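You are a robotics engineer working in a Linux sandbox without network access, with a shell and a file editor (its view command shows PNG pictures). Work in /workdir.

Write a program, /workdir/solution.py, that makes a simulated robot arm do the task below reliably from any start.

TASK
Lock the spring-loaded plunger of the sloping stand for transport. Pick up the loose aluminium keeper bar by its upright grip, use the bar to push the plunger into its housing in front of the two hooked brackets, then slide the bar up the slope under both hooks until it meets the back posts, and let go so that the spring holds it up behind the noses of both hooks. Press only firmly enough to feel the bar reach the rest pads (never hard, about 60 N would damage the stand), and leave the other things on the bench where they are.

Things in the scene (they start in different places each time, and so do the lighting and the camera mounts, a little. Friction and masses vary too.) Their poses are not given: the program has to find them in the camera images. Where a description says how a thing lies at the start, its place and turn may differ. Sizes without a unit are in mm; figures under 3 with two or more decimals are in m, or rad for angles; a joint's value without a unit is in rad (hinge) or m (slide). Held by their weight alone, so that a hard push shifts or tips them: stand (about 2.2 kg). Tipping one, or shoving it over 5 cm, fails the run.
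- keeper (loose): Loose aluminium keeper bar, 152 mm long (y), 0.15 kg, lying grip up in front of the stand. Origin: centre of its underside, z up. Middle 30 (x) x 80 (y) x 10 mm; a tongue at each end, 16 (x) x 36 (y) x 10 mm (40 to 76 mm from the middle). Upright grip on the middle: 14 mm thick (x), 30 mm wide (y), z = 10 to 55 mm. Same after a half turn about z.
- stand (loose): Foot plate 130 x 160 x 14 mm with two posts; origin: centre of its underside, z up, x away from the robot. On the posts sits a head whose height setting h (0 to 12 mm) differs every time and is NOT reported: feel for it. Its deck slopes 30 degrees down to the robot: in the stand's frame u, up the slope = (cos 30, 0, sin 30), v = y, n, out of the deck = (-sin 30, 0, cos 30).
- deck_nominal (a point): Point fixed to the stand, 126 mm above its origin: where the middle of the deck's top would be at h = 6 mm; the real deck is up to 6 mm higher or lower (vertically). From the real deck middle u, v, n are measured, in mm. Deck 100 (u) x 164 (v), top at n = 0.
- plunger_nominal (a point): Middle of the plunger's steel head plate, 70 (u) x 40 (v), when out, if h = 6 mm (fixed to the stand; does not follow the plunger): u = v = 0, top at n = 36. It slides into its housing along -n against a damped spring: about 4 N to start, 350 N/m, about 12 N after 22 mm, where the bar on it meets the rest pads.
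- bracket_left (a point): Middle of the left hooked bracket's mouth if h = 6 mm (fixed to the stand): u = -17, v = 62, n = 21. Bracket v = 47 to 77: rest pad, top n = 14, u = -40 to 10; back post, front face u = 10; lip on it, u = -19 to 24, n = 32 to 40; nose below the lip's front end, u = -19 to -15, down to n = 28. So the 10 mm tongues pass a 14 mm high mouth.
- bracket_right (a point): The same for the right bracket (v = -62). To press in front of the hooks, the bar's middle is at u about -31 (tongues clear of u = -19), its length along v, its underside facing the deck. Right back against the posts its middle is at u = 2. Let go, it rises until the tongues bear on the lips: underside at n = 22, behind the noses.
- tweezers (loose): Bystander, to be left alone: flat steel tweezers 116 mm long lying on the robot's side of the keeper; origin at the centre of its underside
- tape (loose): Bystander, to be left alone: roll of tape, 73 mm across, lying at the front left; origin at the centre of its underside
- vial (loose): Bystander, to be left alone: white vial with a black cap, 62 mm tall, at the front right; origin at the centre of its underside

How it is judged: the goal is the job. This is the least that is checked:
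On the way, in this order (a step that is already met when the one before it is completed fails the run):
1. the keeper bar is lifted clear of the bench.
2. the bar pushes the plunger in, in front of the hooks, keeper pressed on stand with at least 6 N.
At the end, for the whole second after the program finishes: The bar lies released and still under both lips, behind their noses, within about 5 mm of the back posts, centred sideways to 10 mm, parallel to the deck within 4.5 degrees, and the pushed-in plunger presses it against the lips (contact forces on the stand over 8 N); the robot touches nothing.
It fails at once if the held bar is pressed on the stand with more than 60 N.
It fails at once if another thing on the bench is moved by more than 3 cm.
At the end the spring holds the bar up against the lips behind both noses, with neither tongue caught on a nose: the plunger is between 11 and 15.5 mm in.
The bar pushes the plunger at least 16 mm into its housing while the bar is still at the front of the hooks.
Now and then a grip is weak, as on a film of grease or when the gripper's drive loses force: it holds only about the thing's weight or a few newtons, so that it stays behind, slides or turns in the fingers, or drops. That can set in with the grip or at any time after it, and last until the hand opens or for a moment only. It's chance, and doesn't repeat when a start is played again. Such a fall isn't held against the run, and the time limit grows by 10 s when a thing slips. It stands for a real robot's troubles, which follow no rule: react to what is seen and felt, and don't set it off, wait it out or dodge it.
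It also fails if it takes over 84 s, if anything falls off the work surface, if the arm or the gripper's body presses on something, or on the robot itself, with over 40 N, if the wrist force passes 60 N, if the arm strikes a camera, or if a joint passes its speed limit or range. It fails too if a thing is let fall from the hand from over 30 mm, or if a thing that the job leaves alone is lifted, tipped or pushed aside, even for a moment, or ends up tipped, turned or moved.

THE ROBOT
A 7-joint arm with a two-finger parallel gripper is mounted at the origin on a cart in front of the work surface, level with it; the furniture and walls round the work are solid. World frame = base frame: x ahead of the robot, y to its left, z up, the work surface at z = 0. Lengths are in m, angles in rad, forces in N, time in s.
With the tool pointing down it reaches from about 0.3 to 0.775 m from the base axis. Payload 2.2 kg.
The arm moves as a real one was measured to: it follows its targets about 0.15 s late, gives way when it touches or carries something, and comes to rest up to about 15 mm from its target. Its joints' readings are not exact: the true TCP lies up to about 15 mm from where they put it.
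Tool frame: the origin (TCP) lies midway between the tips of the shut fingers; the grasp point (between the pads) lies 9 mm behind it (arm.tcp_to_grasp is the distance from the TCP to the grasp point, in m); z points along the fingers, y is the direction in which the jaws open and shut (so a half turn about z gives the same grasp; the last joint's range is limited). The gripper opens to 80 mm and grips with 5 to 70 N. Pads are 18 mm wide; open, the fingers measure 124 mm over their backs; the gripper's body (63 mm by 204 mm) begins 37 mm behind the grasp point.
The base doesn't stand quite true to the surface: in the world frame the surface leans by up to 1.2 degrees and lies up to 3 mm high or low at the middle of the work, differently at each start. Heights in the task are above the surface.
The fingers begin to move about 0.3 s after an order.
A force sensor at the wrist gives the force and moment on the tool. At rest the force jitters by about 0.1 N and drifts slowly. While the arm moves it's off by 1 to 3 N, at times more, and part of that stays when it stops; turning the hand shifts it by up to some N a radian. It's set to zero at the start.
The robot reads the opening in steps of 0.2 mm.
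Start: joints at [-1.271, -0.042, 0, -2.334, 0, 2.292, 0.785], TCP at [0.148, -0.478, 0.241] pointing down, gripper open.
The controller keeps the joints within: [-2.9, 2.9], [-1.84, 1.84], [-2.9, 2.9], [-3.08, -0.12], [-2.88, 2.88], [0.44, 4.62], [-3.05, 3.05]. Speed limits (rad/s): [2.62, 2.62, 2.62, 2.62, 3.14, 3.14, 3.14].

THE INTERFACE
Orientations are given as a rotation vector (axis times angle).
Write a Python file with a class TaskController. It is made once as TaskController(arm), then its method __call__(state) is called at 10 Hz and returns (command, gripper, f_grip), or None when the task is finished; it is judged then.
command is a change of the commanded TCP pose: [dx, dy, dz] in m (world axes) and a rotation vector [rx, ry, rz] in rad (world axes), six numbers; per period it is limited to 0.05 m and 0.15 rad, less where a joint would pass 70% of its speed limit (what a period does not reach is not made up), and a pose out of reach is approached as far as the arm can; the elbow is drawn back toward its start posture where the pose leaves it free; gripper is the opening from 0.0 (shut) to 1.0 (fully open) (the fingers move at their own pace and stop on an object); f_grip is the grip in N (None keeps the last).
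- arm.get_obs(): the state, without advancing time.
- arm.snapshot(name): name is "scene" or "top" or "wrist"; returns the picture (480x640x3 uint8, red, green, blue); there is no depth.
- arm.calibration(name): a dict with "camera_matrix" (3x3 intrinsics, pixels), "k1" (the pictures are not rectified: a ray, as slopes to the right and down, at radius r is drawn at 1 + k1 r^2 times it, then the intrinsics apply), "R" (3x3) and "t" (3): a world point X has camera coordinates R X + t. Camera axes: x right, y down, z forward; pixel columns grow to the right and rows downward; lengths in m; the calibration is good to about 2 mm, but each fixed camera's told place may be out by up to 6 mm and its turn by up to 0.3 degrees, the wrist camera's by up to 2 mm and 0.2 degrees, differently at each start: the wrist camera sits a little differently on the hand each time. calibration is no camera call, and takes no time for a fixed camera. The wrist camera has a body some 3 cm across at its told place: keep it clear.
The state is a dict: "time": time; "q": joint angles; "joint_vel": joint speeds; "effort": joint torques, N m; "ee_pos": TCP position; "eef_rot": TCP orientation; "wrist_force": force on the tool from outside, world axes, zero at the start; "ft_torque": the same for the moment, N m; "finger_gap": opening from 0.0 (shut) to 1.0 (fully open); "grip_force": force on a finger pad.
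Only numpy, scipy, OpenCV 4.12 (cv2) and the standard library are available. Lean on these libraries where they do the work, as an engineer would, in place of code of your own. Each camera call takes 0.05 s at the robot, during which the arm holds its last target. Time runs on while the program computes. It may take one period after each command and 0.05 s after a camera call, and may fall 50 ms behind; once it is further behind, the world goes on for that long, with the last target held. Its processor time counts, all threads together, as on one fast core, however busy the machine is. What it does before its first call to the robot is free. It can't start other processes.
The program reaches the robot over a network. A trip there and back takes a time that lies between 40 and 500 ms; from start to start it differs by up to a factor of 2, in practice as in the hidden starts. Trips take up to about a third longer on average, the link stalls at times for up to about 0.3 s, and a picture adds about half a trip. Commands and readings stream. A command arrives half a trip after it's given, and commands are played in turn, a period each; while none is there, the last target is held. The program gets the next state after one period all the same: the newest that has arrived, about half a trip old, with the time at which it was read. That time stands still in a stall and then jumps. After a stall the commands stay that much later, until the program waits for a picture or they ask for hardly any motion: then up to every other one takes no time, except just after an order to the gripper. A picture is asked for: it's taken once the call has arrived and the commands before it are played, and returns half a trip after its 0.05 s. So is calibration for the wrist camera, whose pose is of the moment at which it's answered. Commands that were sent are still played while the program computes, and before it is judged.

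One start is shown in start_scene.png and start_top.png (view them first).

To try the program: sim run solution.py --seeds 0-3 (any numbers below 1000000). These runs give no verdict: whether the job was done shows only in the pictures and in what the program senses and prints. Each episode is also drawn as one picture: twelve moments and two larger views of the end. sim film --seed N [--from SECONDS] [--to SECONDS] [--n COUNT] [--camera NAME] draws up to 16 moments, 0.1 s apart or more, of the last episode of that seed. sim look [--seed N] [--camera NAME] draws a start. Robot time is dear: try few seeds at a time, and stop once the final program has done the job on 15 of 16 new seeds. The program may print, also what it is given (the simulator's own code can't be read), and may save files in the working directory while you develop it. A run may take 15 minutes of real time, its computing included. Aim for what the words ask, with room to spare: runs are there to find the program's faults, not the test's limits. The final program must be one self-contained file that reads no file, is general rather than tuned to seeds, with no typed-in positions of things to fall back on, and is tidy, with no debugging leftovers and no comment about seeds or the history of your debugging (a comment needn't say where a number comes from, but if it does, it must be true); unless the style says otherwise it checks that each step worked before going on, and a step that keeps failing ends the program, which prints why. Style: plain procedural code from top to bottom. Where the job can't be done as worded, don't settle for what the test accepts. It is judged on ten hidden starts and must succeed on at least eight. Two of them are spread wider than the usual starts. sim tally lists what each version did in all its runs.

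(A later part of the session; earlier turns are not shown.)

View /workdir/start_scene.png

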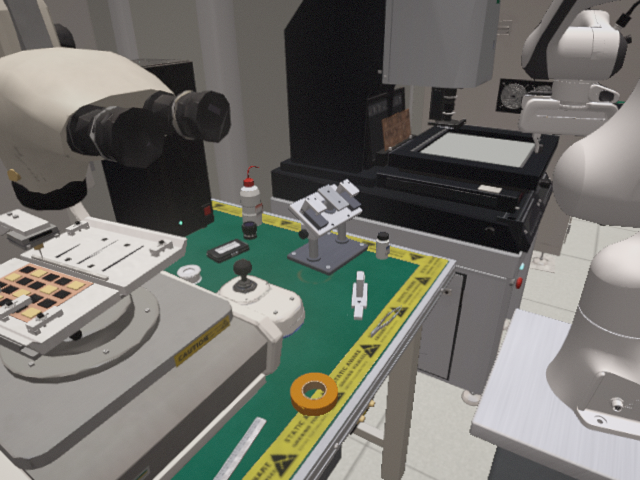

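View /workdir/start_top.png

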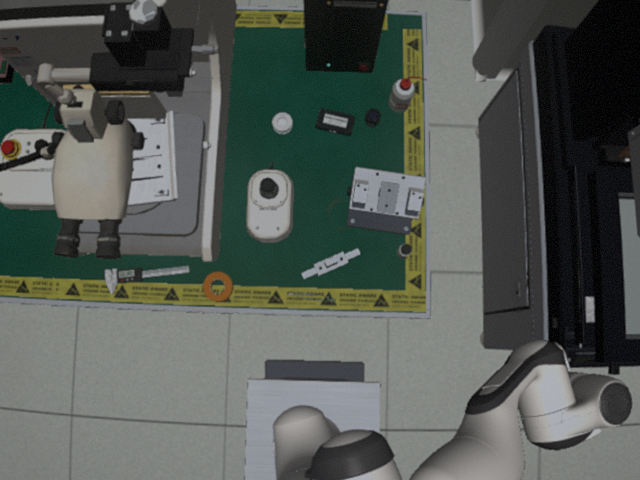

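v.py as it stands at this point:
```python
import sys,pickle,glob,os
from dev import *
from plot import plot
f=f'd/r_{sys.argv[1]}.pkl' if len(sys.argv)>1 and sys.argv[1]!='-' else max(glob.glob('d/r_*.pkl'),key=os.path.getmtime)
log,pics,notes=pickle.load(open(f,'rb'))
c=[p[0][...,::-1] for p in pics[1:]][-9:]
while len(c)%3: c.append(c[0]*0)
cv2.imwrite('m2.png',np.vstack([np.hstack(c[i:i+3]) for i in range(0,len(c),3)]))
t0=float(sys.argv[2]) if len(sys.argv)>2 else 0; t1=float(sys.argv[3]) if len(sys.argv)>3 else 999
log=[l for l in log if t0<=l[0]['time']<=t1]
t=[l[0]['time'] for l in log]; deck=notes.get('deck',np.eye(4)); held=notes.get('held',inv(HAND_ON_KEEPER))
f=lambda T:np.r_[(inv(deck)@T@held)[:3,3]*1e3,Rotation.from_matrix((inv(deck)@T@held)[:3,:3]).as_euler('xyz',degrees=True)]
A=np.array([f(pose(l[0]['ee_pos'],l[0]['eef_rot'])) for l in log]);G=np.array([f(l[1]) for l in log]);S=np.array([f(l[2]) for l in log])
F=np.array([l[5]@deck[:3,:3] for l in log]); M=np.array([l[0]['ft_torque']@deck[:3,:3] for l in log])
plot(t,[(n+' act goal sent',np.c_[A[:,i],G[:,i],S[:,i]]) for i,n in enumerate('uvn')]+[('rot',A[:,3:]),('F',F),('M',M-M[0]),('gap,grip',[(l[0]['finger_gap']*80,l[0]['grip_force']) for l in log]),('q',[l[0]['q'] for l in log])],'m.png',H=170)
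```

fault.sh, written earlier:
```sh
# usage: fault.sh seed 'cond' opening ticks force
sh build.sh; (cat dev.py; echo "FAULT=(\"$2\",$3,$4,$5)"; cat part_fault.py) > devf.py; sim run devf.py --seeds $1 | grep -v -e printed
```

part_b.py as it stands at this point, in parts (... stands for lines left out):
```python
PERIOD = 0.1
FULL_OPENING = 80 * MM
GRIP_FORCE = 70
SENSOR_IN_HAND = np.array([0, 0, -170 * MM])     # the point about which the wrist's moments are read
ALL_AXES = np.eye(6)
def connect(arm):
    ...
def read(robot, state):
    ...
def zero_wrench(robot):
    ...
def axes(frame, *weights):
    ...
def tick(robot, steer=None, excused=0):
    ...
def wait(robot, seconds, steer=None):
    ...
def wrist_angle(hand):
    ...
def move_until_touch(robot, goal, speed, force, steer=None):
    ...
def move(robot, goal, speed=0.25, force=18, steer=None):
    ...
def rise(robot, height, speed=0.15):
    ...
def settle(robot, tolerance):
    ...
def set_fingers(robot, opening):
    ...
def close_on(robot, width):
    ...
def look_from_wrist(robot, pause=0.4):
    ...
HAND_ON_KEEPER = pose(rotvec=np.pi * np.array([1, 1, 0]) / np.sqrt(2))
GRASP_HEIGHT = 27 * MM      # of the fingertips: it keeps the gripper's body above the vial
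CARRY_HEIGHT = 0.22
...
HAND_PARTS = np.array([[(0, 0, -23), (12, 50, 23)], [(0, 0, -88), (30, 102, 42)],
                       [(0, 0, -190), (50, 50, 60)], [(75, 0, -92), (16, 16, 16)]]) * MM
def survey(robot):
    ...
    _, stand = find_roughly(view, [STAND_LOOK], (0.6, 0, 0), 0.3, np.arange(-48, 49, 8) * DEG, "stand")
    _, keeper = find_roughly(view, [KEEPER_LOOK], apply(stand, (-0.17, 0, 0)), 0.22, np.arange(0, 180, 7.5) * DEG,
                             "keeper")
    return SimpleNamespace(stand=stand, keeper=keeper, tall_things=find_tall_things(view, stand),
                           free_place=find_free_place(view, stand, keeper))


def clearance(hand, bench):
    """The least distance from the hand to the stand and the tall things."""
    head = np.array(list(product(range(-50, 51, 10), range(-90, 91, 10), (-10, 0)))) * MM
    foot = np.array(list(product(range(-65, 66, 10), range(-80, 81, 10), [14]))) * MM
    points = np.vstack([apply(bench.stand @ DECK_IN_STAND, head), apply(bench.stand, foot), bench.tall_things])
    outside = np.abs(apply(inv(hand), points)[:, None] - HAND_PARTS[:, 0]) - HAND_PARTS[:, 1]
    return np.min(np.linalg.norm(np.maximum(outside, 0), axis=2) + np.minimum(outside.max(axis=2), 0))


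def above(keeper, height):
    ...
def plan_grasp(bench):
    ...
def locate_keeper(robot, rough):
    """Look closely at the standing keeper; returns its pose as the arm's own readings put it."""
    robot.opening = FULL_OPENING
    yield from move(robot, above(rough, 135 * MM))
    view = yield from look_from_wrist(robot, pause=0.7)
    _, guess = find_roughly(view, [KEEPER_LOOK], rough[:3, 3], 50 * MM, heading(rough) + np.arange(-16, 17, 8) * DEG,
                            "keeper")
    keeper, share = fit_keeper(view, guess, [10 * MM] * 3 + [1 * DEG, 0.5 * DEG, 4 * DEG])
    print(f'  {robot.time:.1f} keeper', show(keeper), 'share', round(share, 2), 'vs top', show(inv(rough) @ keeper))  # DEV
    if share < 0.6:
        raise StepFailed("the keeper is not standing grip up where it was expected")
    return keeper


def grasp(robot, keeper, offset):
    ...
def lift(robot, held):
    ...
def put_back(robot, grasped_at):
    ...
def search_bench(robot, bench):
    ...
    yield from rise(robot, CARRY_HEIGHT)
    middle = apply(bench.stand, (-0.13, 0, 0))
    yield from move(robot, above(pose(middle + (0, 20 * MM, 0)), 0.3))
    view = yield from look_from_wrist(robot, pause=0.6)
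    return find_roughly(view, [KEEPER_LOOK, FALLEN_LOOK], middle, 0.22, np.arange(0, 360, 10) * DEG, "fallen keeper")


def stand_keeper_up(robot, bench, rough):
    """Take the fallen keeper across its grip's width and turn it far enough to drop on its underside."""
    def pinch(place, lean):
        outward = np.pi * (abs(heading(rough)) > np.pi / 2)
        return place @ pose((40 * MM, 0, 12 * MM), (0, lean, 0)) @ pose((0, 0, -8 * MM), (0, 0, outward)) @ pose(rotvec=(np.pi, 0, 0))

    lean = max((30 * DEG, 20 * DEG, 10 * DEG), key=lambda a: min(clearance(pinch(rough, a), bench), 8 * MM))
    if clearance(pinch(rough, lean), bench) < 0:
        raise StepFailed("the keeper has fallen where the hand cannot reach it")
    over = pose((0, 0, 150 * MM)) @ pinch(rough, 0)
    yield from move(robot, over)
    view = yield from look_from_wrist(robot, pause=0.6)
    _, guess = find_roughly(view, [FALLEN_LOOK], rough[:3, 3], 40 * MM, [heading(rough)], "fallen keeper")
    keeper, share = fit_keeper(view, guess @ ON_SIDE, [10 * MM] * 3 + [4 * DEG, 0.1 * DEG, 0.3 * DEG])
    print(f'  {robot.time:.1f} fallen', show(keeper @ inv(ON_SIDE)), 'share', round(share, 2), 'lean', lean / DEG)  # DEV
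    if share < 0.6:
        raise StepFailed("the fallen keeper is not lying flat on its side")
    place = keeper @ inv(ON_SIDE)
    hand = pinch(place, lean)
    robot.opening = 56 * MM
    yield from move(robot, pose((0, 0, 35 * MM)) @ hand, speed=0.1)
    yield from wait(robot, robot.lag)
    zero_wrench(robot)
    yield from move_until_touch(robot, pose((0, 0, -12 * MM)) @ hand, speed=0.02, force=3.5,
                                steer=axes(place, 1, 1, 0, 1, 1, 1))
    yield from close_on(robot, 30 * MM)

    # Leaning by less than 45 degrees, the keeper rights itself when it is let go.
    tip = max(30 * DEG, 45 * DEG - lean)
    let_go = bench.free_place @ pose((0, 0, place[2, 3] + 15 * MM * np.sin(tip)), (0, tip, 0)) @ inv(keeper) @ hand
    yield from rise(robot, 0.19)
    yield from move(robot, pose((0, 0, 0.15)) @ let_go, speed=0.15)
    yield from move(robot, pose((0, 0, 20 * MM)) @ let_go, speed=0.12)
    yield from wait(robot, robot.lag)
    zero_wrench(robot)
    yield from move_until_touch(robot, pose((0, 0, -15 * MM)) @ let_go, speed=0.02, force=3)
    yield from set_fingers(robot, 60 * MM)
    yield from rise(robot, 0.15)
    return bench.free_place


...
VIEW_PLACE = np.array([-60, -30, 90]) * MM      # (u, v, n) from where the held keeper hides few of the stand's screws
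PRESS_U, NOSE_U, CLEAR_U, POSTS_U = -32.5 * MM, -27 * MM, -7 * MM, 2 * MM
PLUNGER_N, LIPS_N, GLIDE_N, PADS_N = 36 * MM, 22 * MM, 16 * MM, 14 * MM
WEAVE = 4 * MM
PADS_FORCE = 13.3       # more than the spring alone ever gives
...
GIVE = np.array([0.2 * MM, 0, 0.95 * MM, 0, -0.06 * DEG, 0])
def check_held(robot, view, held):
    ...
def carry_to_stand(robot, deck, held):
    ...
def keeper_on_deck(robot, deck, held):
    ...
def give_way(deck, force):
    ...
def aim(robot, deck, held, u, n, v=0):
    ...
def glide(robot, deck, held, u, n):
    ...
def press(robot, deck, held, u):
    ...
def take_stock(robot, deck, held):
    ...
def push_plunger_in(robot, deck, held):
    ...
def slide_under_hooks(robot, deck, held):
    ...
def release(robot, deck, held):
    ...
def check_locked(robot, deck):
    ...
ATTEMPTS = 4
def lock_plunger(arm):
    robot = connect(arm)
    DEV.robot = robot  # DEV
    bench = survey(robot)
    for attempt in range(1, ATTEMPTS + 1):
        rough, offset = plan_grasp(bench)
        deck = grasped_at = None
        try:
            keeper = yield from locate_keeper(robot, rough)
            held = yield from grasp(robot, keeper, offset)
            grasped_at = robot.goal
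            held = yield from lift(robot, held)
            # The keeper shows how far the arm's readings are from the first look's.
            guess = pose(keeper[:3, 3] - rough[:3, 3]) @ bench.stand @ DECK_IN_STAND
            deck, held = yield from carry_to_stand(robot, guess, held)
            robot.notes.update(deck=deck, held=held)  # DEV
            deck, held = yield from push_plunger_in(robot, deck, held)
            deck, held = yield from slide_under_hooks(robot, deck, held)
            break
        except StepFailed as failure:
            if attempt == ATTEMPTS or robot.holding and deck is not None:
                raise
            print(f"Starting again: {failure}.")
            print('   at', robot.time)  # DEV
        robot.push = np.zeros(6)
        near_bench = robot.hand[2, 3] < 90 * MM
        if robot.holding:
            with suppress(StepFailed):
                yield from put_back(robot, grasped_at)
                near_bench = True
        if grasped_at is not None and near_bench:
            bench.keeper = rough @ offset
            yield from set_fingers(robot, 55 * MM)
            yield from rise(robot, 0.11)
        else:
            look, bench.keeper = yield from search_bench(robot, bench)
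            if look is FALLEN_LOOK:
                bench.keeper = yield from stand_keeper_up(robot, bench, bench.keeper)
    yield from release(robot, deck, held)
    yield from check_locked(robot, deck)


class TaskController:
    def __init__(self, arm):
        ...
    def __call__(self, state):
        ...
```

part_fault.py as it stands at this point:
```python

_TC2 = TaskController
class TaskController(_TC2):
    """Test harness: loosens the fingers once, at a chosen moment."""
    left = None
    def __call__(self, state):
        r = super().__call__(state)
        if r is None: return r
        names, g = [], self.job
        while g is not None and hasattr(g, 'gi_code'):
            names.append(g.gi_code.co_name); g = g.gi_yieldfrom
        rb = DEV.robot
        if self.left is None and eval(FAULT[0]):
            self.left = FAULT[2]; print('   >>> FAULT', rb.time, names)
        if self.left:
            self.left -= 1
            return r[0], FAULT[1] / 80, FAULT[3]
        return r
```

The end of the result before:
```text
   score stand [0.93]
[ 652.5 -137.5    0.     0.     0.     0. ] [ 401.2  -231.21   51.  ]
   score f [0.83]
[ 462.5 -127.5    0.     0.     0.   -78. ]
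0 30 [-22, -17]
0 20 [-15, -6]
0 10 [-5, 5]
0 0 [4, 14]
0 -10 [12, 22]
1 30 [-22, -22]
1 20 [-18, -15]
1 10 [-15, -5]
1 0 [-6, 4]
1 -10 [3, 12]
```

```bash
cd /workdir; python3 - <<'E'
s=open('part_b.py').read()
i=s.index('def stand_keeper_up'); j=s.index('    over = pose')
s=s[:i]+'''def pinch(place, lean, flip):
    """The hand's pose across the width of a fallen keeper's grip, leaning towards the grip's free end."""
    pads = pose((28 * MM + 24 * MM * np.sin(lean), 0, 12 * MM), (0, lean, 0))
    return place @ pads @ pose((0, 0, -8 * MM), (0, 0, flip)) @ pose(rotvec=(np.pi, 0, 0))


def stand_keeper_up(robot, bench, rough):
    """Take the keeper that lies on its side to the free place, and turn it far enough to drop on its underside."""
    flip = np.pi * (abs(heading(rough)) > np.pi / 2)
    lean = max(np.array([30, 20, 10, 0]) * DEG, key=lambda a: min(clearance(pinch(rough, a, flip), bench), 8 * MM))
    print('  clearance', clearance(pinch(rough, lean, flip), bench))  # DEV
    if clearance(pinch(rough, lean, flip), bench) < -3 * MM:
        raise StepFailed("the keeper has fallen where the hand cannot reach it")
'''+s[j:]
s=s.replace("""    over = pose((0, 0, 150 * MM)) @ pinch(rough, 0)
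    yield from move(robot, over)
""","""    yield from move(robot, pose((0, 0, 150 * MM)) @ pinch(rough, 0, flip))
""").replace("hand = pinch(place, lean)","hand = pinch(place, lean, flip)")
s=s.replace("tip = max(30 * DEG, 45 * DEG - lean)","tip = 37 * DEG - lean / 4")
s=s.replace("""            held = yield from grasp(robot, keeper, offset)
""","""            if attempt == 1:
                shift_bench(bench, pose(keeper[:3, 3] - rough[:3, 3]))
            bench.keeper = keeper
            held = yield from grasp(robot, keeper, offset)
            bench.keeper = keeper @ offset
""")
s=s.replace("""            # The keeper shows how far the arm's readings are from the first look's.
            guess = pose(keeper[:3, 3] - rough[:3, 3]) @ bench.stand @ DECK_IN_STAND
            deck, held = yield from carry_to_stand(robot, guess, held)
""","""            deck, held = yield from carry_to_stand(robot, bench.stand @ DECK_IN_STAND, held)
""")
s=s.replace("            bench.keeper = rough @ offset\n","")
s=s.replace('''def clearance(hand, bench):''','''def shift_bench(bench, shift):
    """Move what the top camera showed to where the arm's own readings put it."""
    bench.stand, bench.free_place = shift @ bench.stand, shift @ bench.free_place
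    bench.tall_things = apply(shift, bench.tall_things)


def clearance(hand, bench):''')
s=s.replace("pose((0, 0, place[2, 3] + 15 * MM * np.sin(tip)), (0, tip, 0))","pose((0, 0, 15 * MM * np.sin(tip)), (0, tip, 0))")
open('part_b.py','w').write(s)
E
sh fault.sh 7 "'carry_to_stand' in names and 'rise' not in names and rb.goal[0,3]>0.54" 25 5 70; python3 v.py - 0
```

```text
seed 7: ran (45.94 s, 1.84 s of it while the program computed)
  peaks (forces smoothed over 0.04 s; joint_speed as a share of its limit): {'wrist_N': 2.55, 'joint_speed': 0.41}
    lag 0.5
       score stand [0.93]
       score keeper [0.93]
      grasp clearance 39 shift 0.0 twist 0 yaw 28
       score keeper [0.91]
      4.3 keeper [ 490.1 -128.8    6.4    2.     0.5  -61.5] share 0.97 vs top [6.9 4.9 6.4 2.  0.5 0.5]
      6.8 settled [-1.9 -1.5  1.  -0.2 -0.4  0.5]
      10.0 held [ 0.   2.9 27.9  0.5  0.   0. ] change [ -0.6  -3.  -21.2  -1.1   0.    0.1] share 0.91 grip 8.568580001592636
    Starting again: the grip was too weak to lift the keeper.
       at 10.0083
      grasp clearance 42 shift 0.0 twist 0 yaw 28
       score keeper [0.88]
      16.4 keeper [ 494.4 -130.3    6.7    1.7    0.4  -61.3] share 0.98 vs top [ 3.4  3.1  0.2 -0.3 -0.1  0.3]
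      18.9 settled [-1.8 -1.1  1.2 -0.2 -0.3 -0. ]
      22.2 held [-0.   2.6 28.3  0.4  0.   0. ] change [-0.1  1.  -1.7 -0.9 -0.1  0.1] share 0.89 grip 69.92982745170593
       >>> FAULT 25.0583 ['lock_plunger', 'carry_to_stand', 'move', 'move_until_touch', 'tick']
    Starting again: the keeper is no longer to be seen in the fingers.
       at 26.8667
       score fallen keeper [0.9, 0.42]
      grasp clearance 38 shift 0.0 twist 0 yaw 82
       score keeper [0.81]
      32.7 keeper [ 473.4 -147.3   52.2  -17.3   -0.    -1.9] share 0.33 vs top [  6.2  15.   45.8 -17.3  -0.    6.1]
    Starting again: the keeper is not standing grip up where it was expected.
       at 32.7417
       score fallen keeper [0.89, 0.46]
      grasp clearance 38 shift 0.0 twist 0 yaw 82
       score keeper [0.81]
      37.4 keeper [ 473.2 -148.5   48.3  -32.6    0.2   -1.7] share 0.81 vs top [  6.3  13.7  41.9 -32.6   0.2   6.3]
      42.5 settled [ 0.1 -2.9 -1.9  0.3 -0.   0.2]
    Stopped: the fingers closed to 0 mm where the grip has 14 mm.
    low grip [(8.0, 10), (8.2, 9), (8.2, 9)] [(12.1, 9), (27.7, 0)] 36
    saved d/r_6188.pkl end 44.1333
seed 7 drawn, picture: /workdir/pics/film_23_7.png
1 run
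```

View /workdir/m2.png

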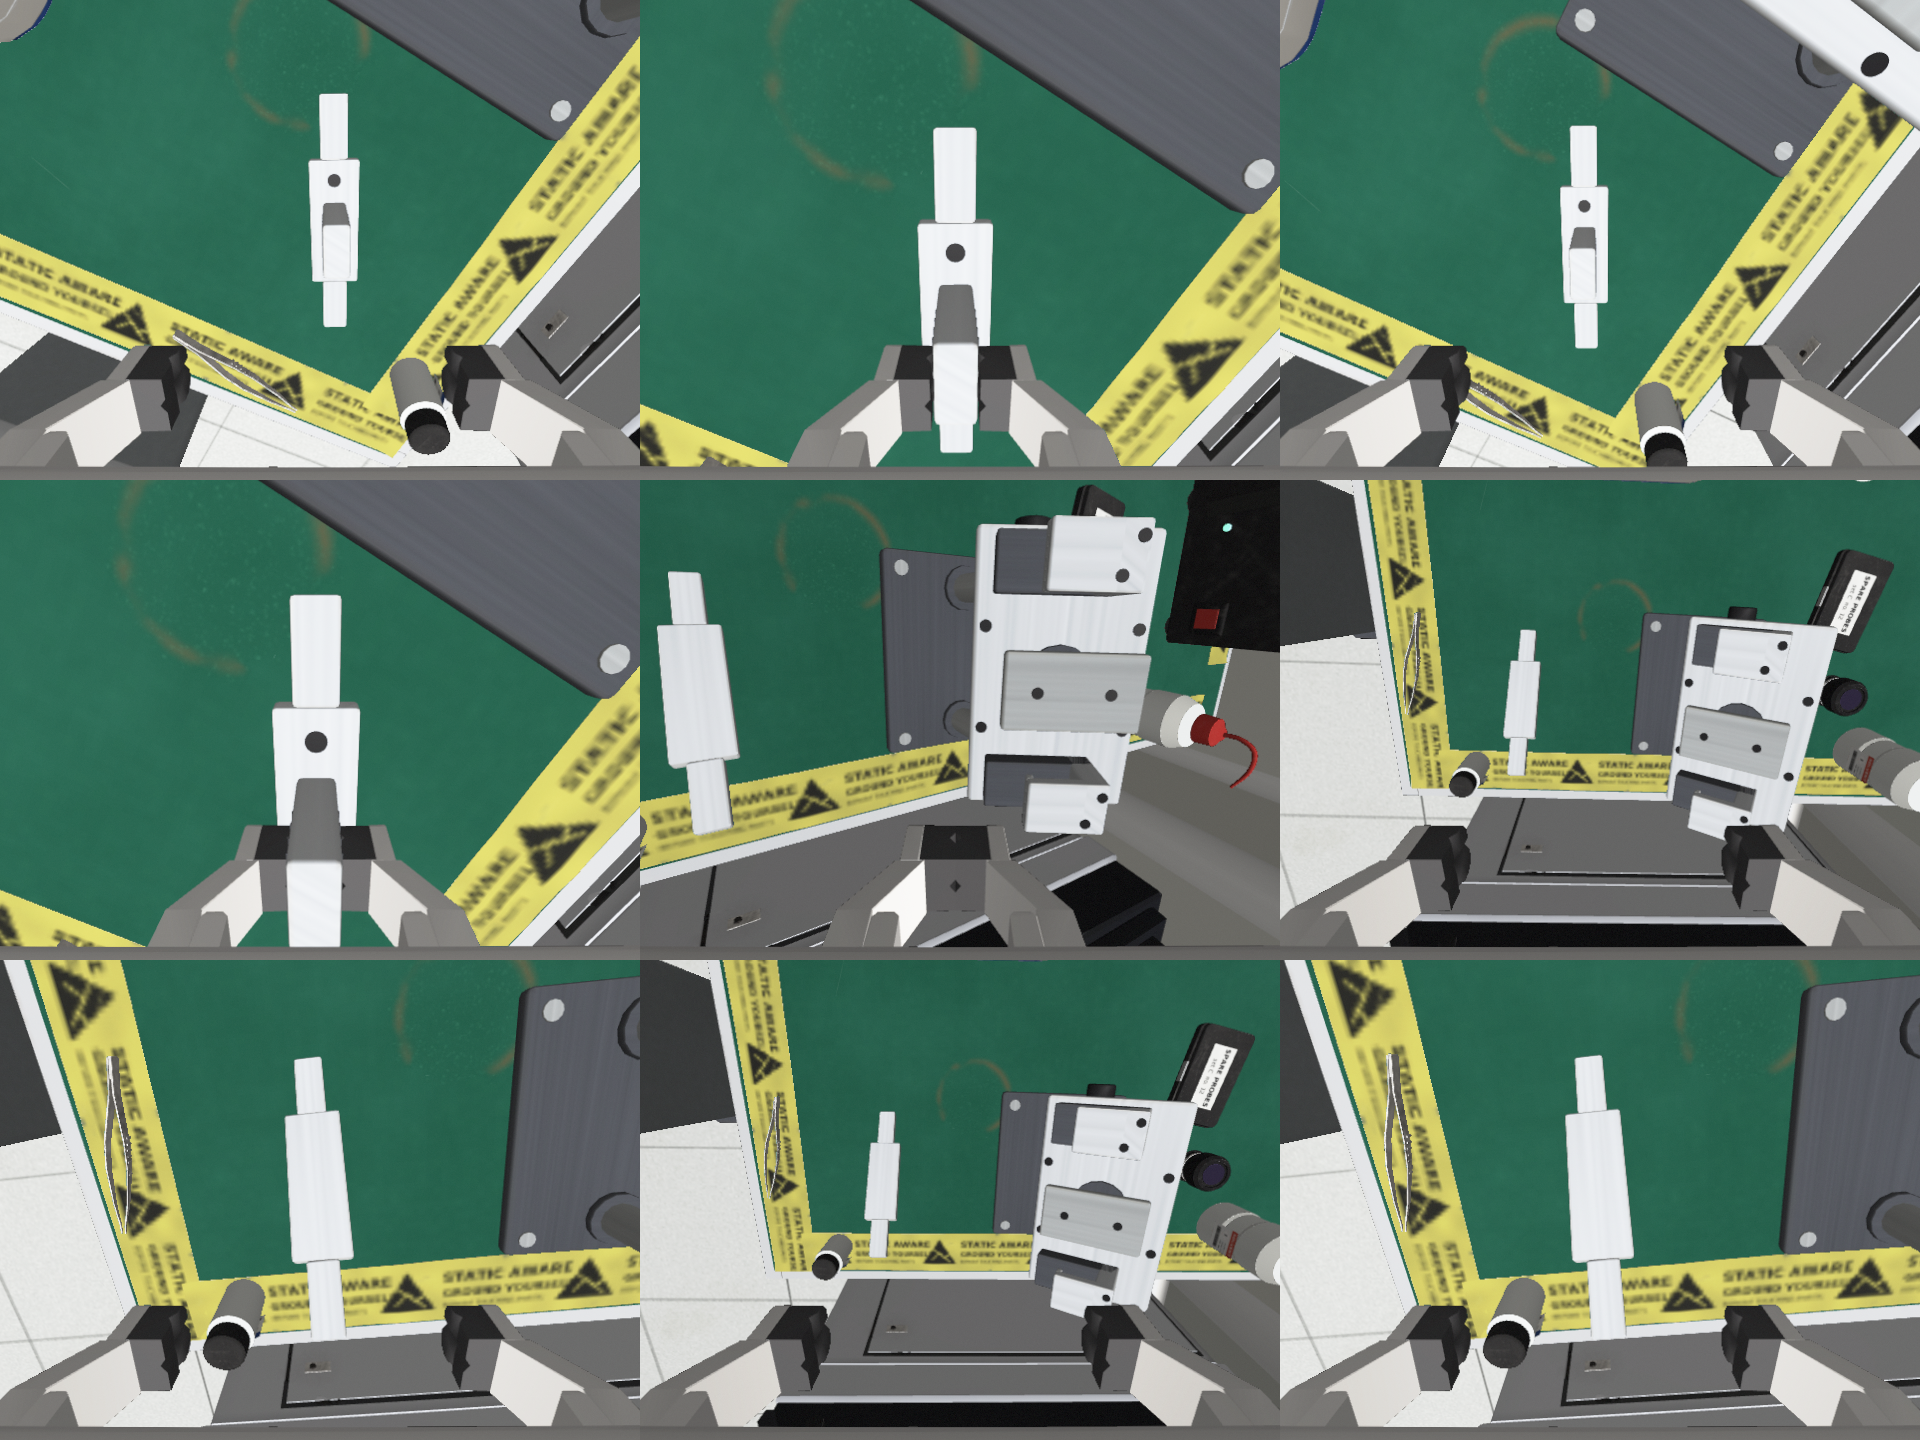

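```bash
cd /workdir; python3 - <<'E'
s=open('part_b.py').read()
s=s.replace("""    if share < 0.6:
        raise StepFailed("the keeper is not standing""","""    if share < 0.6 or keeper[2, 2] < np.cos(8 * DEG):
        raise StepFailed("the keeper is not standing""")
open('part_b.py','w').write(s)
E
sh fault.sh 9 "'carry_to_stand' in names and 'rise' not in names and rb.goal[0,3]>0.54" 25 5 70;  sh fault.sh 10 "'press' in names and rb.wrench[2]>4" 14.6 25 5 | grep -v score
```

```text
seed 9: ran (84.5 s, 1.58 s of it while the program computed)
  peaks (forces smoothed over 0.04 s; joint_speed as a share of its limit): {'wrist_N': 16.89, 'joint_speed': 0.65}
    lag 0.47
       score stand [0.94]
       score keeper [0.95]
      grasp clearance 74 shift 0.0 twist 0 yaw 70
       score keeper [0.91]
      4.6 keeper [442.4 -65.7   7.1   0.   -0.  -20.3] share 0.97 vs top [ 2.2 -6.3  7.1  0.  -0.   0.2]
      7.1 settled [ 0.3 -1.9  1.1  0.1  0.   1.3]
      10.0 held [ 0.  -0.8 28.1 -0.5  0.   0. ] change [ 1.1  2.2 -1.2 -1.7 -0.   0.1] share 0.89 grip 69.99281287193298
       >>> FAULT 12.6417 ['lock_plunger', 'carry_to_stand', 'move', 'move_until_touch', 'tick']
    Starting again: the keeper is no longer to be seen in the fingers.
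       at 14.2667
       score fallen keeper [0.72, 0.85]
      clearance 0.059198126664197506
       score fallen keeper [0.83]
      22.4 fallen [ 470.  -138.5    6.1    0.4    0.6  106.8] share 1.0 lean 29.999999999999996
      grasp clearance 7 shift 0.0 twist 0 yaw 81
       score keeper [0.87]
      46.5 keeper [516.7 -88.5   3.8   0.6  -0.1 -11.1] share 0.96 vs top [ 6.9 -3.7 -3.4  0.6 -0.1 -2.6]
      50.3 settled [-0.7 -0.8  2.  -0.   0.   0.4]
      53.2 held [ 0.   0.5 26.3 -0.3  0.   0. ] change [ 0.9  1.5 -3.2 -2.1  0.  -0. ] share 0.89 grip 69.97838616371155
      57.3 deck [677.3 -99.1 125.8  -0.2 -29.7  -3.6] vs guess [  6.9   5.5 -12.5  -1.    0.3  -1.4] held [-0.1 -0.  -0.2  0.2]
      64.4 pads [-31.9  -0.2  12.8  -0.4   0.2   0.2] [-2.3 -1.1 13.8] n 13.4
      65.5 stand [ 0.8 -0.6  0. ] bar [-30.6   0.4  13.7  -0.3  -0.    0.1] F [-1.1 -1.1 12.1] felt 0.3 pl 13.7 held [-0.  -0.1  0.4 -0.4]
      68.1 stand [ 0.2 -0.1 -0.1] bar [-23.3   1.5  16.4  -0.   -0.3  -0.5] F [-1.6  0.5  9.6] felt 0.3 pl 16.1 held [-0.1 -0.1 -0.1 -0.4]
      71.3 stand [ 0.2  0.1 -0. ] bar [-13.2  -1.6  16.2   0.1   0.1   0. ] F [-1.3 -1.1  9.8] felt 0.1 pl 15.9 held [-0.  -0.   0.1 -0.6]
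      74.3 stand [ 0.   0.1 -0. ] bar [-3.8 -0.7 16.8 -0.1  0.1 -0.1] F [-1.6 -0.9  9.5] felt 0.1 pl 16.6 held [-0.  -0.   0.1 -0.5]
      77.0 stand [0.9 0.  0.1] bar [ 2.   0.7 17.8 -0.   0.3 -0. ] F [-2.8 -0.4  8.8] felt 0.1 pl 17.5 held [-0.1 -0.1 -0.3 -0.4]
      79.0 lips [ 3.8  1.  21.1  0.1  0.1 -0.1] [ 0.1  0.1 -1.6]
    Locked: the keeper is 0.0 mm from the posts and 0.8 mm off centre, the plunger 14.0 mm in.
    low grip [(15.1, 0), (79.6, 3)] [(15.1, 0), (79.6, 3)] 2
    saved d/r_5dec.pkl end 82.975
seed 9 drawn, picture: /workdir/pics/film_24_9.png
1 run
seed 10: ran (43.88 s, 1.03 s of it while the program computed)
  peaks (forces smoothed over 0.04 s; joint_speed as a share of its limit): {'wrist_N': 10.74, 'joint_speed': 0.28}
    lag 0.43
      grasp clearance 93 shift 0.0 twist 0 yaw 80
      4.8 keeper [429.5  11.2   7.7   0.5  -0.1 -10.4] share 0.98 vs top [ 4.4 -6.   7.7  0.5 -0.1 -0.9]
      7.2 settled [-0.  -1.5  1.9 -0.  -0.1  0.8]
      10.2 held [ 0.  -0.2 28.2 -0.4  0.   0. ] change [-1.1  2.1 -1.6 -0.7  0.1 -0. ] share 0.88 grip 69.99446868896484
      14.5 deck [ 654.6 -129.8  128.2    0.4  -29.8  -11.6] vs guess [ 0.2  2.5 -6.4  0.6  0.2  0.3] held [-0.1 -0.2 -1.   0.5]
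       >>> FAULT 19.2417 ['lock_plunger', 'push_plunger_in', 'press', 'tick']
      24.1 pads [-33.1  -0.   -4.2  -0.    0.1   0. ] [-2.3 -0.2 10.7] n -4.6
    The keeper has slipped 18 mm in the fingers.
      25.1 stand [-0.9  1.   0.3] bar [-31.5  -0.9  12.5  -0.6  -0.1  -0.2] F [-2.  -0.1 10.8] felt -0.0 pl 13.5 held [-0.  -0.  18.5 -0.4]
      27.6 stand [ 0.8 -0.2 -0.1] bar [-21.8   0.9  17.5   0.4  -1.   -0. ] F [-2.4 -0.4  9.8] felt 0.3 pl 16.3 held [ 0.  -0.1 -1.3 -0.5]
      30.5 stand [ 0.1 -0.2  0. ] bar [-13.5   0.7  15.9  -0.    0.2   0. ] F [-1.7  0.3 10.1] felt 0.2 pl 15.6 held [ 0.  -0.1 -0.5 -0.4]
      33.4 stand [ 0.  -0.  -0.1] bar [-2.5 -0.4 16.  -0.1  0.  -0.1] F [-2.1 -0.2 10.3] felt 0.2 pl 15.8 held [ 0.  -0.  -0.2 -0.5]
      35.9 stand [1.4 0.1 0. ] bar [ 2.  -0.1 17.9  0.1  0.2 -0.1] F [-3.1 -1.   8.7] felt 0.2 pl 17.7 held [-0.  -0.  -0.4 -0.5]
      37.9 lips [ 3.1  0.1 21.4  0.1 -0.1 -0.1] [ 0.7 -1.  -0. ]
    Locked: the keeper is 0.0 mm from the posts and 0.3 mm off centre, the plunger 14.3 mm in.
    low grip [(19.5, 5), (19.6, 5), (19.7, 5)] [(22.1, 3), (22.2, 3)] 28
    saved d/r_ec22.pkl end 42.375
seed 10 drawn, picture: /workdir/pics/film_25_10.png
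1 run
```

```bash
cd /workdir; sed -i 's/        if self.left:$/        if self.left and r[1] > 0: self.left = 0\n        if self.left:/' part_fault.py
sh fault.sh 12 "'glide' in names" 14.6 15 5 | grep -v score; sh fault.sh 15 "'press' in names and rb.wrench[2]>4" 14.3 900 5 | grep -v score; python3 - <<'E'
import sys; sys.path.insert(0,'/workdir')
from dev import *
log,pics,notes=pickle.load(open('/workdir/d/r_5dec.pkl','rb'))
for l in log[::8]:
    if 13<l[0]['time']<48: print(round(l[0]['time'],1),show(l[1]),round(l[0]['finger_gap']*80),l[5].round(1),l[0]['q'].round(1), (difference(pose(l[0]['ee_pos'],l[0]['eef_rot']),l[1])*[1e3,1e3,1e3,57,57,57]).round(0))
E
```

```text
seed 12: ran (48.24 s, 1.27 s of it while the program computed)
  peaks (forces smoothed over 0.04 s; joint_speed as a share of its limit): {'wrist_N': 13.74, 'joint_speed': 0.46}
    lag 0.42
      grasp clearance 31 shift 0.0 twist 0 yaw -30
      4.3 keeper [ 497.9  -54.     9.2    3.    -0.4 -121.4] share 0.96 vs top [ 4.7 11.7  9.2  3.  -0.4 -1.4]
      6.7 settled [-0.  -0.2  1.2  0.2 -0.4 -0.3]
      9.7 held [ 0.   1.1 28.2  0.7  0.   0. ] change [-0.  -1.9 -1.1 -1.3  0.1 -0.1] share 0.88 grip 69.86375212669373
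      15.4 deck [ 654.9 -107.7  133.7   -0.8  -31.3   -2.4] vs guess [-3.4  4.6  0.2 -1.  -1.3 -0.4] held [-0.2 -0.2 -1.   0.3]
      22.8 pads [-31.4  -0.4  12.4  -0.2  -0.1   0. ] [-1.4  1.  13.7] n 9.2
      23.6 stand [3.1 0.9 0.1] bar [-32.2  -1.5  13.7  -0.1  -0.3  -0.2] F [-1.8  1.  11.7] felt -0.1 pl 13.6 held [-0.2 -0.2 -0.8  0.1]
       >>> FAULT 23.625 ['lock_plunger', 'slide_under_hooks', 'glide', 'tick']
    The keeper has slipped 20 mm in the fingers.
      26.5 stand [ 1.8  0.3 -0.2] bar [-27.   -4.7  34.3  -1.8   0.1  -0. ] F [-4.3 -0.6  2.5] felt -1.8 pl 34.4 held [ 0.1 -2.7 19.8 -2.2]
    The keeper is too high for the hooks; pressing again.
      28.7 pads [-34.2   0.6  16.1   0.2   0.9   0.4] [-0.3  1.2 14. ] n 17.3
      29.6 stand [-0.3  0.2  0.5] bar [-33.1   0.4  15.1  -0.3   0.3   0.6] F [-0.4  1.4 13.4] felt 0.7 pl 14.8 held [ 0.1 -0.1 -1.  -0.1]
      32.4 stand [ 2.1 -0.3  0.4] bar [-23.1  -2.9  15.9  -0.6  -0.8  -0.6] F [-1.5 -0.8 10.4] felt 0.5 pl 15.0 held [ 0.   0.  -0.9 -0.5]
      35.3 stand [ 0.  -0.1  0. ] bar [-13.   -1.6  15.4   0.3   0.2  -0.2] F [-1.5 -0.5 11.5] felt 0.5 pl 14.8 held [ 0.  -0.  -0.5 -0.9]
      38.2 stand [0.5 0.  0. ] bar [-3.  -2.1 15.6 -0.2 -0.1 -0.1] F [-1.3  0.2 10. ] felt 0.4 pl None held [ 0.   0.   0.1 -1.2]
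      40.6 stand [1.5 0.4 0. ] bar [ 1.9 -0.4 18.1 -0.1  0.2 -0.1] F [-2.6 -1.3  8.7] felt 0.5 pl None held [-0.  -0.  -0.2 -1.1]
      42.6 lips [ 3.1 -0.1 20.9 -0.   0.1 -0.4] [-0.7 -0.1  4.4]
    Locked: the keeper is 0.1 mm from the posts and 0.5 mm off centre, the plunger 14.2 mm in.
    low grip [(24.0, 5), (24.1, 5), (24.2, 5)] [(25.6, 4), (25.7, 4)] 18
    saved d/r_76b7.pkl end 46.775
seed 12 drawn, picture: /workdir/pics/film_26_12.png
1 run
seed 15: ran (47.02 s, 1.34 s of it while the program computed)
  peaks (forces smoothed over 0.04 s; joint_speed as a share of its limit): {'wrist_N': 15.73, 'joint_speed': 0.44}
    lag 0.44
      grasp clearance 11 shift 0.0 twist 0 yaw -40
      3.9 keeper [ 481.9 -142.4    2.5    1.3   -0.  -130.4] share 0.97 vs top [ 3.3 11.6  2.5  1.3 -0.  -0.9]
      6.3 settled [-1.6  0.5  1.   0.2 -0.2 -0.2]
      9.5 held [-0.   2.9 28.1  0.5  0.   0. ] change [-1.9 -1.2 -1.1 -0.7  0.2 -0.1] share 0.88 grip 69.5991039276123
      15.4 deck [ 643.6 -178.8  126.3    0.4  -30.6   -0.9] vs guess [-4.   3.6 -0.3  0.  -0.6 -0.7] held [-0.1 -0.   0.5 -0.8]
       >>> FAULT 20.2167 ['lock_plunger', 'push_plunger_in', 'press', 'tick']
      25.6 pads [-33.   -0.8  -6.4  -0.4  -0.1   0.1] [ 0.5 -1.7 10.6] n -8.2
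    The keeper has slipped 21 mm in the fingers.
      26.5 stand [-0.9  2.2  0.2] bar [-31.4  -2.9  13.5  -3.2  -0.1  -0.1] F [-1.8 -0.5 12.7] felt -3.2 pl 13.5 held [ 0.4 -0.2 21.1 -2.9]
    The grip is weak; gripping anew while the fingertips hold the keeper down.
      31.4 stand [6.3 0.3 1.4] bar [-28.3  -0.2  19.7   0.2   0.   -1.1] F [-2.  -1.2 10.7] felt 0.8 pl 16.9 held [-0.1 -0.6 -1.4 -0.6]
      33.4 stand [4.6 0.1 0.8] bar [-26.6   0.4  16.2  -0.2   0.2   0. ] F [-1.7 -0.4 12.4] felt 0.8 pl 16.0 held [-0.2 -0.6  1.3 -0.9]
    The keeper has slipped 4 mm in the fingers.
      37.0 stand [13.9  1.7 -1. ] bar [-26.4  -3.3  23.2  -9.4   0.2   0.6] F [-3.7 -0.4  6.5] felt -9.4 pl 19.9 held [ -0.3  -3.1   2.8 -10.2]
    The keeper is too high for the hooks; pressing again.
      37.8 pads [-28.1  -5.1  27.4  -2.9   0.3   0.2] [-1.2 -1.  13.6] n 20.2
    The keeper has slipped 3 mm in the fingers.
      38.7 stand [ 0.  -0.8  0.5] bar [-27.3  -1.1  29.5   8.3  -0.4  -0.6] F [ 0.2 -3.2  8.5] felt 8.3 pl 25.2 held [ 0.1  2.7 -1.5  9. ]
    The keeper is too high for the hooks; pressing again.
      39.2 pads [-27.3  -1.   25.7   6.9  -0.4  -0.2] [-0.4 -0.8 15.7] n 28.3
    The keeper has slipped 4 mm in the fingers.
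      40.0 stand [1.2 0.6 0.1] bar [-26.8   1.   27.3  -7.4  -0.1   0.6] F [1.4 0.2 4.5] felt -7.4 pl 22.0 held [ -0.1  -2.6   3.4 -10.2]
    The keeper is too high for the hooks; pressing again.
      40.9 pads [-29.9  -5.9  28.6  -0.6   0.1   0. ] [-0.1 -1.8 14.5] n 20.3
    The keeper has slipped 3 mm in the fingers.
      41.8 stand [ 1.6 -0.2  1.5] bar [-28.6  -0.1  32.2  11.   -0.8  -1.7] F [ 0.4 -3.   8.1] felt 11.0 pl 27.2 held [ 0.1  3.   0.6 10.5]
    The keeper is too high for the hooks; pressing again.
      44.6 pads [-37.1  -1.8  15.6  -1.    0.7   0.3] [ 0.3  0.9 14. ] n 11.2
      45.5 stand [3.2 0.9 0.1] bar [-39.   -3.   17.6  -0.4   0.4  -0.2] F [-1.6  0.5 12.5] felt 0.7 pl 16.7 held [ 0.   0.   1.3 -0.3]
    Stopped: the stand slides along with the keeper.
    low grip [(20.5, 5), (20.6, 5), (20.7, 5)] [(27.0, 6), (27.1, 6)] 62
    saved d/r_e81c.pkl end 45.525
seed 15 drawn, picture: /workdir/pics/film_27_15.png
1 run
13.2 [ 551.2 -134.   205.8  150.    -1.1   88.5] 14 [-1.1 -0.7 -1.4] [-0.2  0.1 -0.  -2.5  0.5  3.  -1.4] [-16.   8.  -1.   2.   4.  -2.]
14.5 [ 551.2 -134.   211.8  150.    -1.1   88.5] 0 [ 0.  -0.2 -0.3] [-0.3  0.1  0.1 -2.4  0.8  3.  -1.7] [ 2.  2. -7.  1.  0.  0.]
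15.3 [ 547.8 -122.7  238.2  156.3   -0.7   88.8] 30 [ 0.2 -0.2 -0.6] [-0.3  0.1  0.1 -2.4  0.7  3.  -1.7] [ 11. -12. -22.  -0.  -7.   1.]
16.1 [537.2 -87.2 294.9 175.8  -0.1  89.8] 80 [-0.3  0.7  0. ] [-0.2  0.   0.  -2.4  0.2  2.7 -1.1] [ 17. -24. -41.  -0. -16.   1.]
16.9 [534.9 -79.6 307.1 180.    0.   90. ] 80 [ 0.  -0.2 -0.3] [-0.2 -0.   0.  -2.1  0.   2.2 -1. ] [ 6. -1. -2.  0. -3.  1.]
18.7 [527.5 -82.8 292.  180.    0.   73.2] 80 [ 0.1 -0.3  0.3] [-0.2 -0.   0.  -2.1  0.   2.2 -1. ] [13.  3. 13. -0. -2. 18.]
19.5 [502.9 -93.5 241.4 180.    0.   17.1] 80 [ 0.6  0.2 -0.1] [-0.2  0.   0.  -2.2  0.   2.2 -0.4] [23.  8. 37.  1. -0. 43.]
20.3 [ 476.3 -105.1  186.8  180.     0.   -43.6] 80 [ 0.5  1.2 -0.8] [-0.2  0.  -0.  -2.3  0.   2.3  0.6] [22.  9. 35.  0.  0. 43.]
21.1 [ 463.8 -110.5  161.1  180.     0.   -72. ] 80 [ 1.  -0.8 -0.3] [-0.2  0.  -0.  -2.4 -0.   2.5  1.5] [11.  4. 14.  0.  0. 18.]
22.5 [ 463.6 -110.3  157.2  180.    -1.   -72. ] 80 [ 0.7 -0.4  0. ] [-0.2  0.1 -0.  -2.5 -0.   2.5  1.8] [5. 0. 5. 1. 0. 1.]
23.4 [ 461.4 -106.7   93.9  179.6  -17.8  -72.6] 56 [ 0.8 -1.  -0. ] [-0.2  0.1 -0.  -2.5 -0.2  2.6  1.9] [ 4. -5. 48. 12.  4.  2.]
24.1 [ 459.6 -104.    45.9  179.6  -30.6  -73. ] 56 [-0.4 -0.4 -0.1] [ 0.   0.3 -0.3 -2.5 -1.1  2.8  2.8] [-2. -1. 26.  6.  3.  1.]
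25.0 [ 459.6 -104.    43.8  179.6  -30.6  -73. ] 56 [-0.3 -0.6  0.1] [ 0.6  0.5 -0.7 -2.5 -1.1  2.9  3. ] [ 3. -3.  3. -2.  0.  1.]
25.7 [ 459.6 -104.    25.3  179.6  -30.6  -73. ] 56 [ 0.3 -1.1 -0.1] [ 0.6  0.5 -0.7 -2.5 -1.1  2.9  3. ] [ 3. -1. 18. -1. -0.  1.]
26.6 [ 459.6 -104.     4.1  179.6  -30.6  -73. ] 56 [-0.1 -0.8  0.4] [ 0.6  0.6 -0.8 -2.5 -1.   3.   3. ] [-3.  2. 15.  1. -0. -1.]
27.4 [ 455.9 -101.7    7.4 -179.6  -30.   -75.1] 56 [-8.6  2.8 13.8] [ 0.7  0.7 -0.8 -2.5 -0.9  3.1  3. ] [ 0.  0. -0. -0.  0.  0.]
28.1 [ 455.9 -101.7    7.4 -179.6  -30.   -75.1] 30 [-1.4 -0.8  1.3] [ 0.7  0.7 -0.8 -2.5 -0.8  3.1  2.9] [ 3. -0.  1. -0. -0. -1.]
28.9 [ 455.9 -101.7  121.3 -179.6  -30.   -75.1] 30 [-1.3 -0.8 -3.4] [ 0.8  0.7 -0.8 -2.5 -0.7  3.1  2.8] [   5.   -1. -110.   -0.   -0.   -1.]
29.7 [ 456.3 -101.6  190.  -179.2  -30.1  -73.9] 30 [-0.9 -0.1  0.5] [ 1.3  0.1 -1.4 -2.5 -0.9  2.6  2.8] [ 11.  -5. -24.  -4.  -0.  -0.]
30.6 [ 461.  -100.7  190.3 -175.3  -32.9  -60.9] 30 [-0.1 -1.2 -1.9] [ 0.9 -0.1 -1.  -2.6 -1.1  2.5  2.8] [ -3.   0.  -1.   1.   3. -14.]
31.4 [ 469.9  -99.   190.8 -173.2  -41.6  -34.2] 30 [ 0.  -0.4 -1.4] [ 0.5 -0.1 -0.8 -2.6 -1.5  2.8  2.8] [ -5.  -4.  -1.   4.   5. -21.]
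32.1 [481.5 -96.8 191.5 170.7 -52.2  13.1] 30 [-0.5  0.4 -2.2] [ 1.1 -0.2 -1.4 -2.6 -2.3  2.9  3. ] [ -8.  -8.   2.   9.   7. -30.]
33.0 [494.5 -94.4 192.3 139.1 -43.2  73.6] 30 [-1.1 -0.5 -1.2] [ 1.2 -0.7 -1.7 -2.5 -2.8  2.9  2.5] [-11. -10.   1.  16.   6. -32.]
33.8 [507.4 -92.  193.1 131.8 -14.6 109.3] 30 [-0.8 -0.3 -0.9] [ 1.3 -1.  -1.8 -2.3 -2.8  3.2  1.5] [ -8.  -7.   1.  24.   3. -27.]
34.5 [519.  -89.8 193.8 142.3  14.6 132.5] 30 [-0.9  0.2 -2.2] [ 1.5 -0.8 -2.  -2.2 -2.6  3.4  0.8] [ -3.  -1.  -1.  28.   1. -20.]
35.4 [527.9 -88.1 194.3 162.1  33.5 154.4] 30 [-1.2 -0.5 -2.1] [ 1.8 -0.5 -2.2 -2.2 -2.3  3.4  0.1] [  1.   2.   2.  25.   0. -10.]
36.2 [532.6 -87.2 194.6 178.4  40.1 169.9] 30 [-0.7 -0.7 -1.9] [ 1.7 -0.4 -2.  -2.3 -2.1  3.2 -0.4] [ 2.  2.  4. 14. -1. -4.]
37.0 [533.  -87.2 138.5 180.   40.5 171.4] 30 [-0.9 -0.9 -2.2] [ 1.5 -0.6 -1.8 -2.4 -2.1  2.9 -0.7] [ 3. -2. 58.  4. -2. -1.]
37.8 [533.  -87.2  64.6 180.   40.5 171.4] 30 [-1.2  0.2 -2.3] [ 1.5 -0.9 -1.9 -2.4 -2.3  2.6 -0.8] [-8. -6. 52.  2. -1. -0.]
38.5 [533.  -87.2  57.3 180.   40.5 171.4] 30 [ 0.8 -0.8  0.9] [ 1.6 -1.1 -2.  -2.4 -2.5  2.6 -0.8] [-1. -0.  9.  5. -1. -0.]
39.4 [533.  -87.2  34.5 180.   40.5 171.4] 30 [ 0.9 -0.5  1.2] [ 1.6 -1.1 -2.  -2.4 -2.5  2.5 -0.8] [-2. -1. 23.  4. -2. -1.]
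40.2 [533.  -87.2  29.6 180.   40.5 171.4] 30 [ 0.4 -0.8  1.3] [ 1.6 -1.2 -2.1 -2.3 -2.5  2.5 -0.8] [-2. -2.  6.  5. -2. -0.]
40.9 [533.  -87.2  29.6 180.   40.5 171.4] 59 [ 0.8 -0.8  2.7] [ 1.6 -1.2 -2.1 -2.3 -2.5  2.5 -0.8] [-1. -1.  5.  5. -2. -0.]
41.7 [533.  -87.2  89.8 180.   40.5 171.4] 60 [ 0.7 -0.8  2.8] [ 1.6 -1.2 -2.1 -2.3 -2.5  2.5 -0.8] [ -1.  -1. -56.   5.  -2.  -0.]
42.6 [532.  -87.  149.6 177.6  40.3 165.7] 60 [1.  0.8 3.6] [ 1.5 -1.  -1.8 -2.4 -2.3  2.6 -0.9] [14. -1. -6.  3. -4.  3.]
43.4 [525.5 -86.  147.4 166.1  32.9 133. ] 80 [ 0.3 -0.5  2.3] [ 1.5 -1.  -1.8 -2.4 -2.2  2.5 -0.7] [11. -0.  3. -6. -6. 21.]
44.1 [517.  -84.7 144.4 167.4  13.9 101.5] 80 [ 0.2 -0.6  2.3] [ 1.5 -1.  -1.7 -2.5 -2.   2.4 -0.3] [ 10.   1.   4.  -9. -13.  22.]
44.9 [511.1 -83.8 142.3 178.5   1.1  83.2] 80 [ 1.7 -0.9  3.3] [ 1.5 -0.9 -1.7 -2.4 -1.4  2.3 -0.1] [  8.   0.   6.  -7. -13.  11.]
45.7 [510.5 -83.8 142.1 180.    0.   81.4] 80 [ 1.1 -0.3  2.9] [ 1.6 -0.8 -1.8 -2.3 -1.1  2.2 -0.1] [ 4.  2.  4.  1. -5. -1.]
47.1 [514.4 -87.3  97.8 179.9  -0.4  79.8] 80 [-0.1 -0.2  0.7] [ 1.6 -0.7 -1.8 -2.3 -1.   2.3 -0.1] [-4.  3. 46. -1. -3. -2.]
47.9 [516.5 -89.1  60.8 179.9  -0.6  78.9] 48 [-0.4 -0.4 -0.9] [ 1.8 -0.7 -2.  -2.2 -1.   2.3 -0.1] [-4. -2. 25. -1.  1. -0.]
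```

```bash
cd /workdir; cat > t8.py <<'E'
from dev import *
c=[]
for f,ks in (('e81c',(3,4,5,6,7,8)),('ec22',(4,5)),('76b7',(5,7))):
    log,pics,notes=pickle.load(open(f'd/r_{f}.pkl','rb'))
    for k in ks: c.append(cv2.resize(pics[k][0][60:,200:440,::-1],None,fx=1.6,fy=1.6))
cv2.imwrite('m.png',np.vstack([np.hstack(c[:5]),np.hstack(c[5:])]))
E
python3 t8.py
```

View /workdir/m.png

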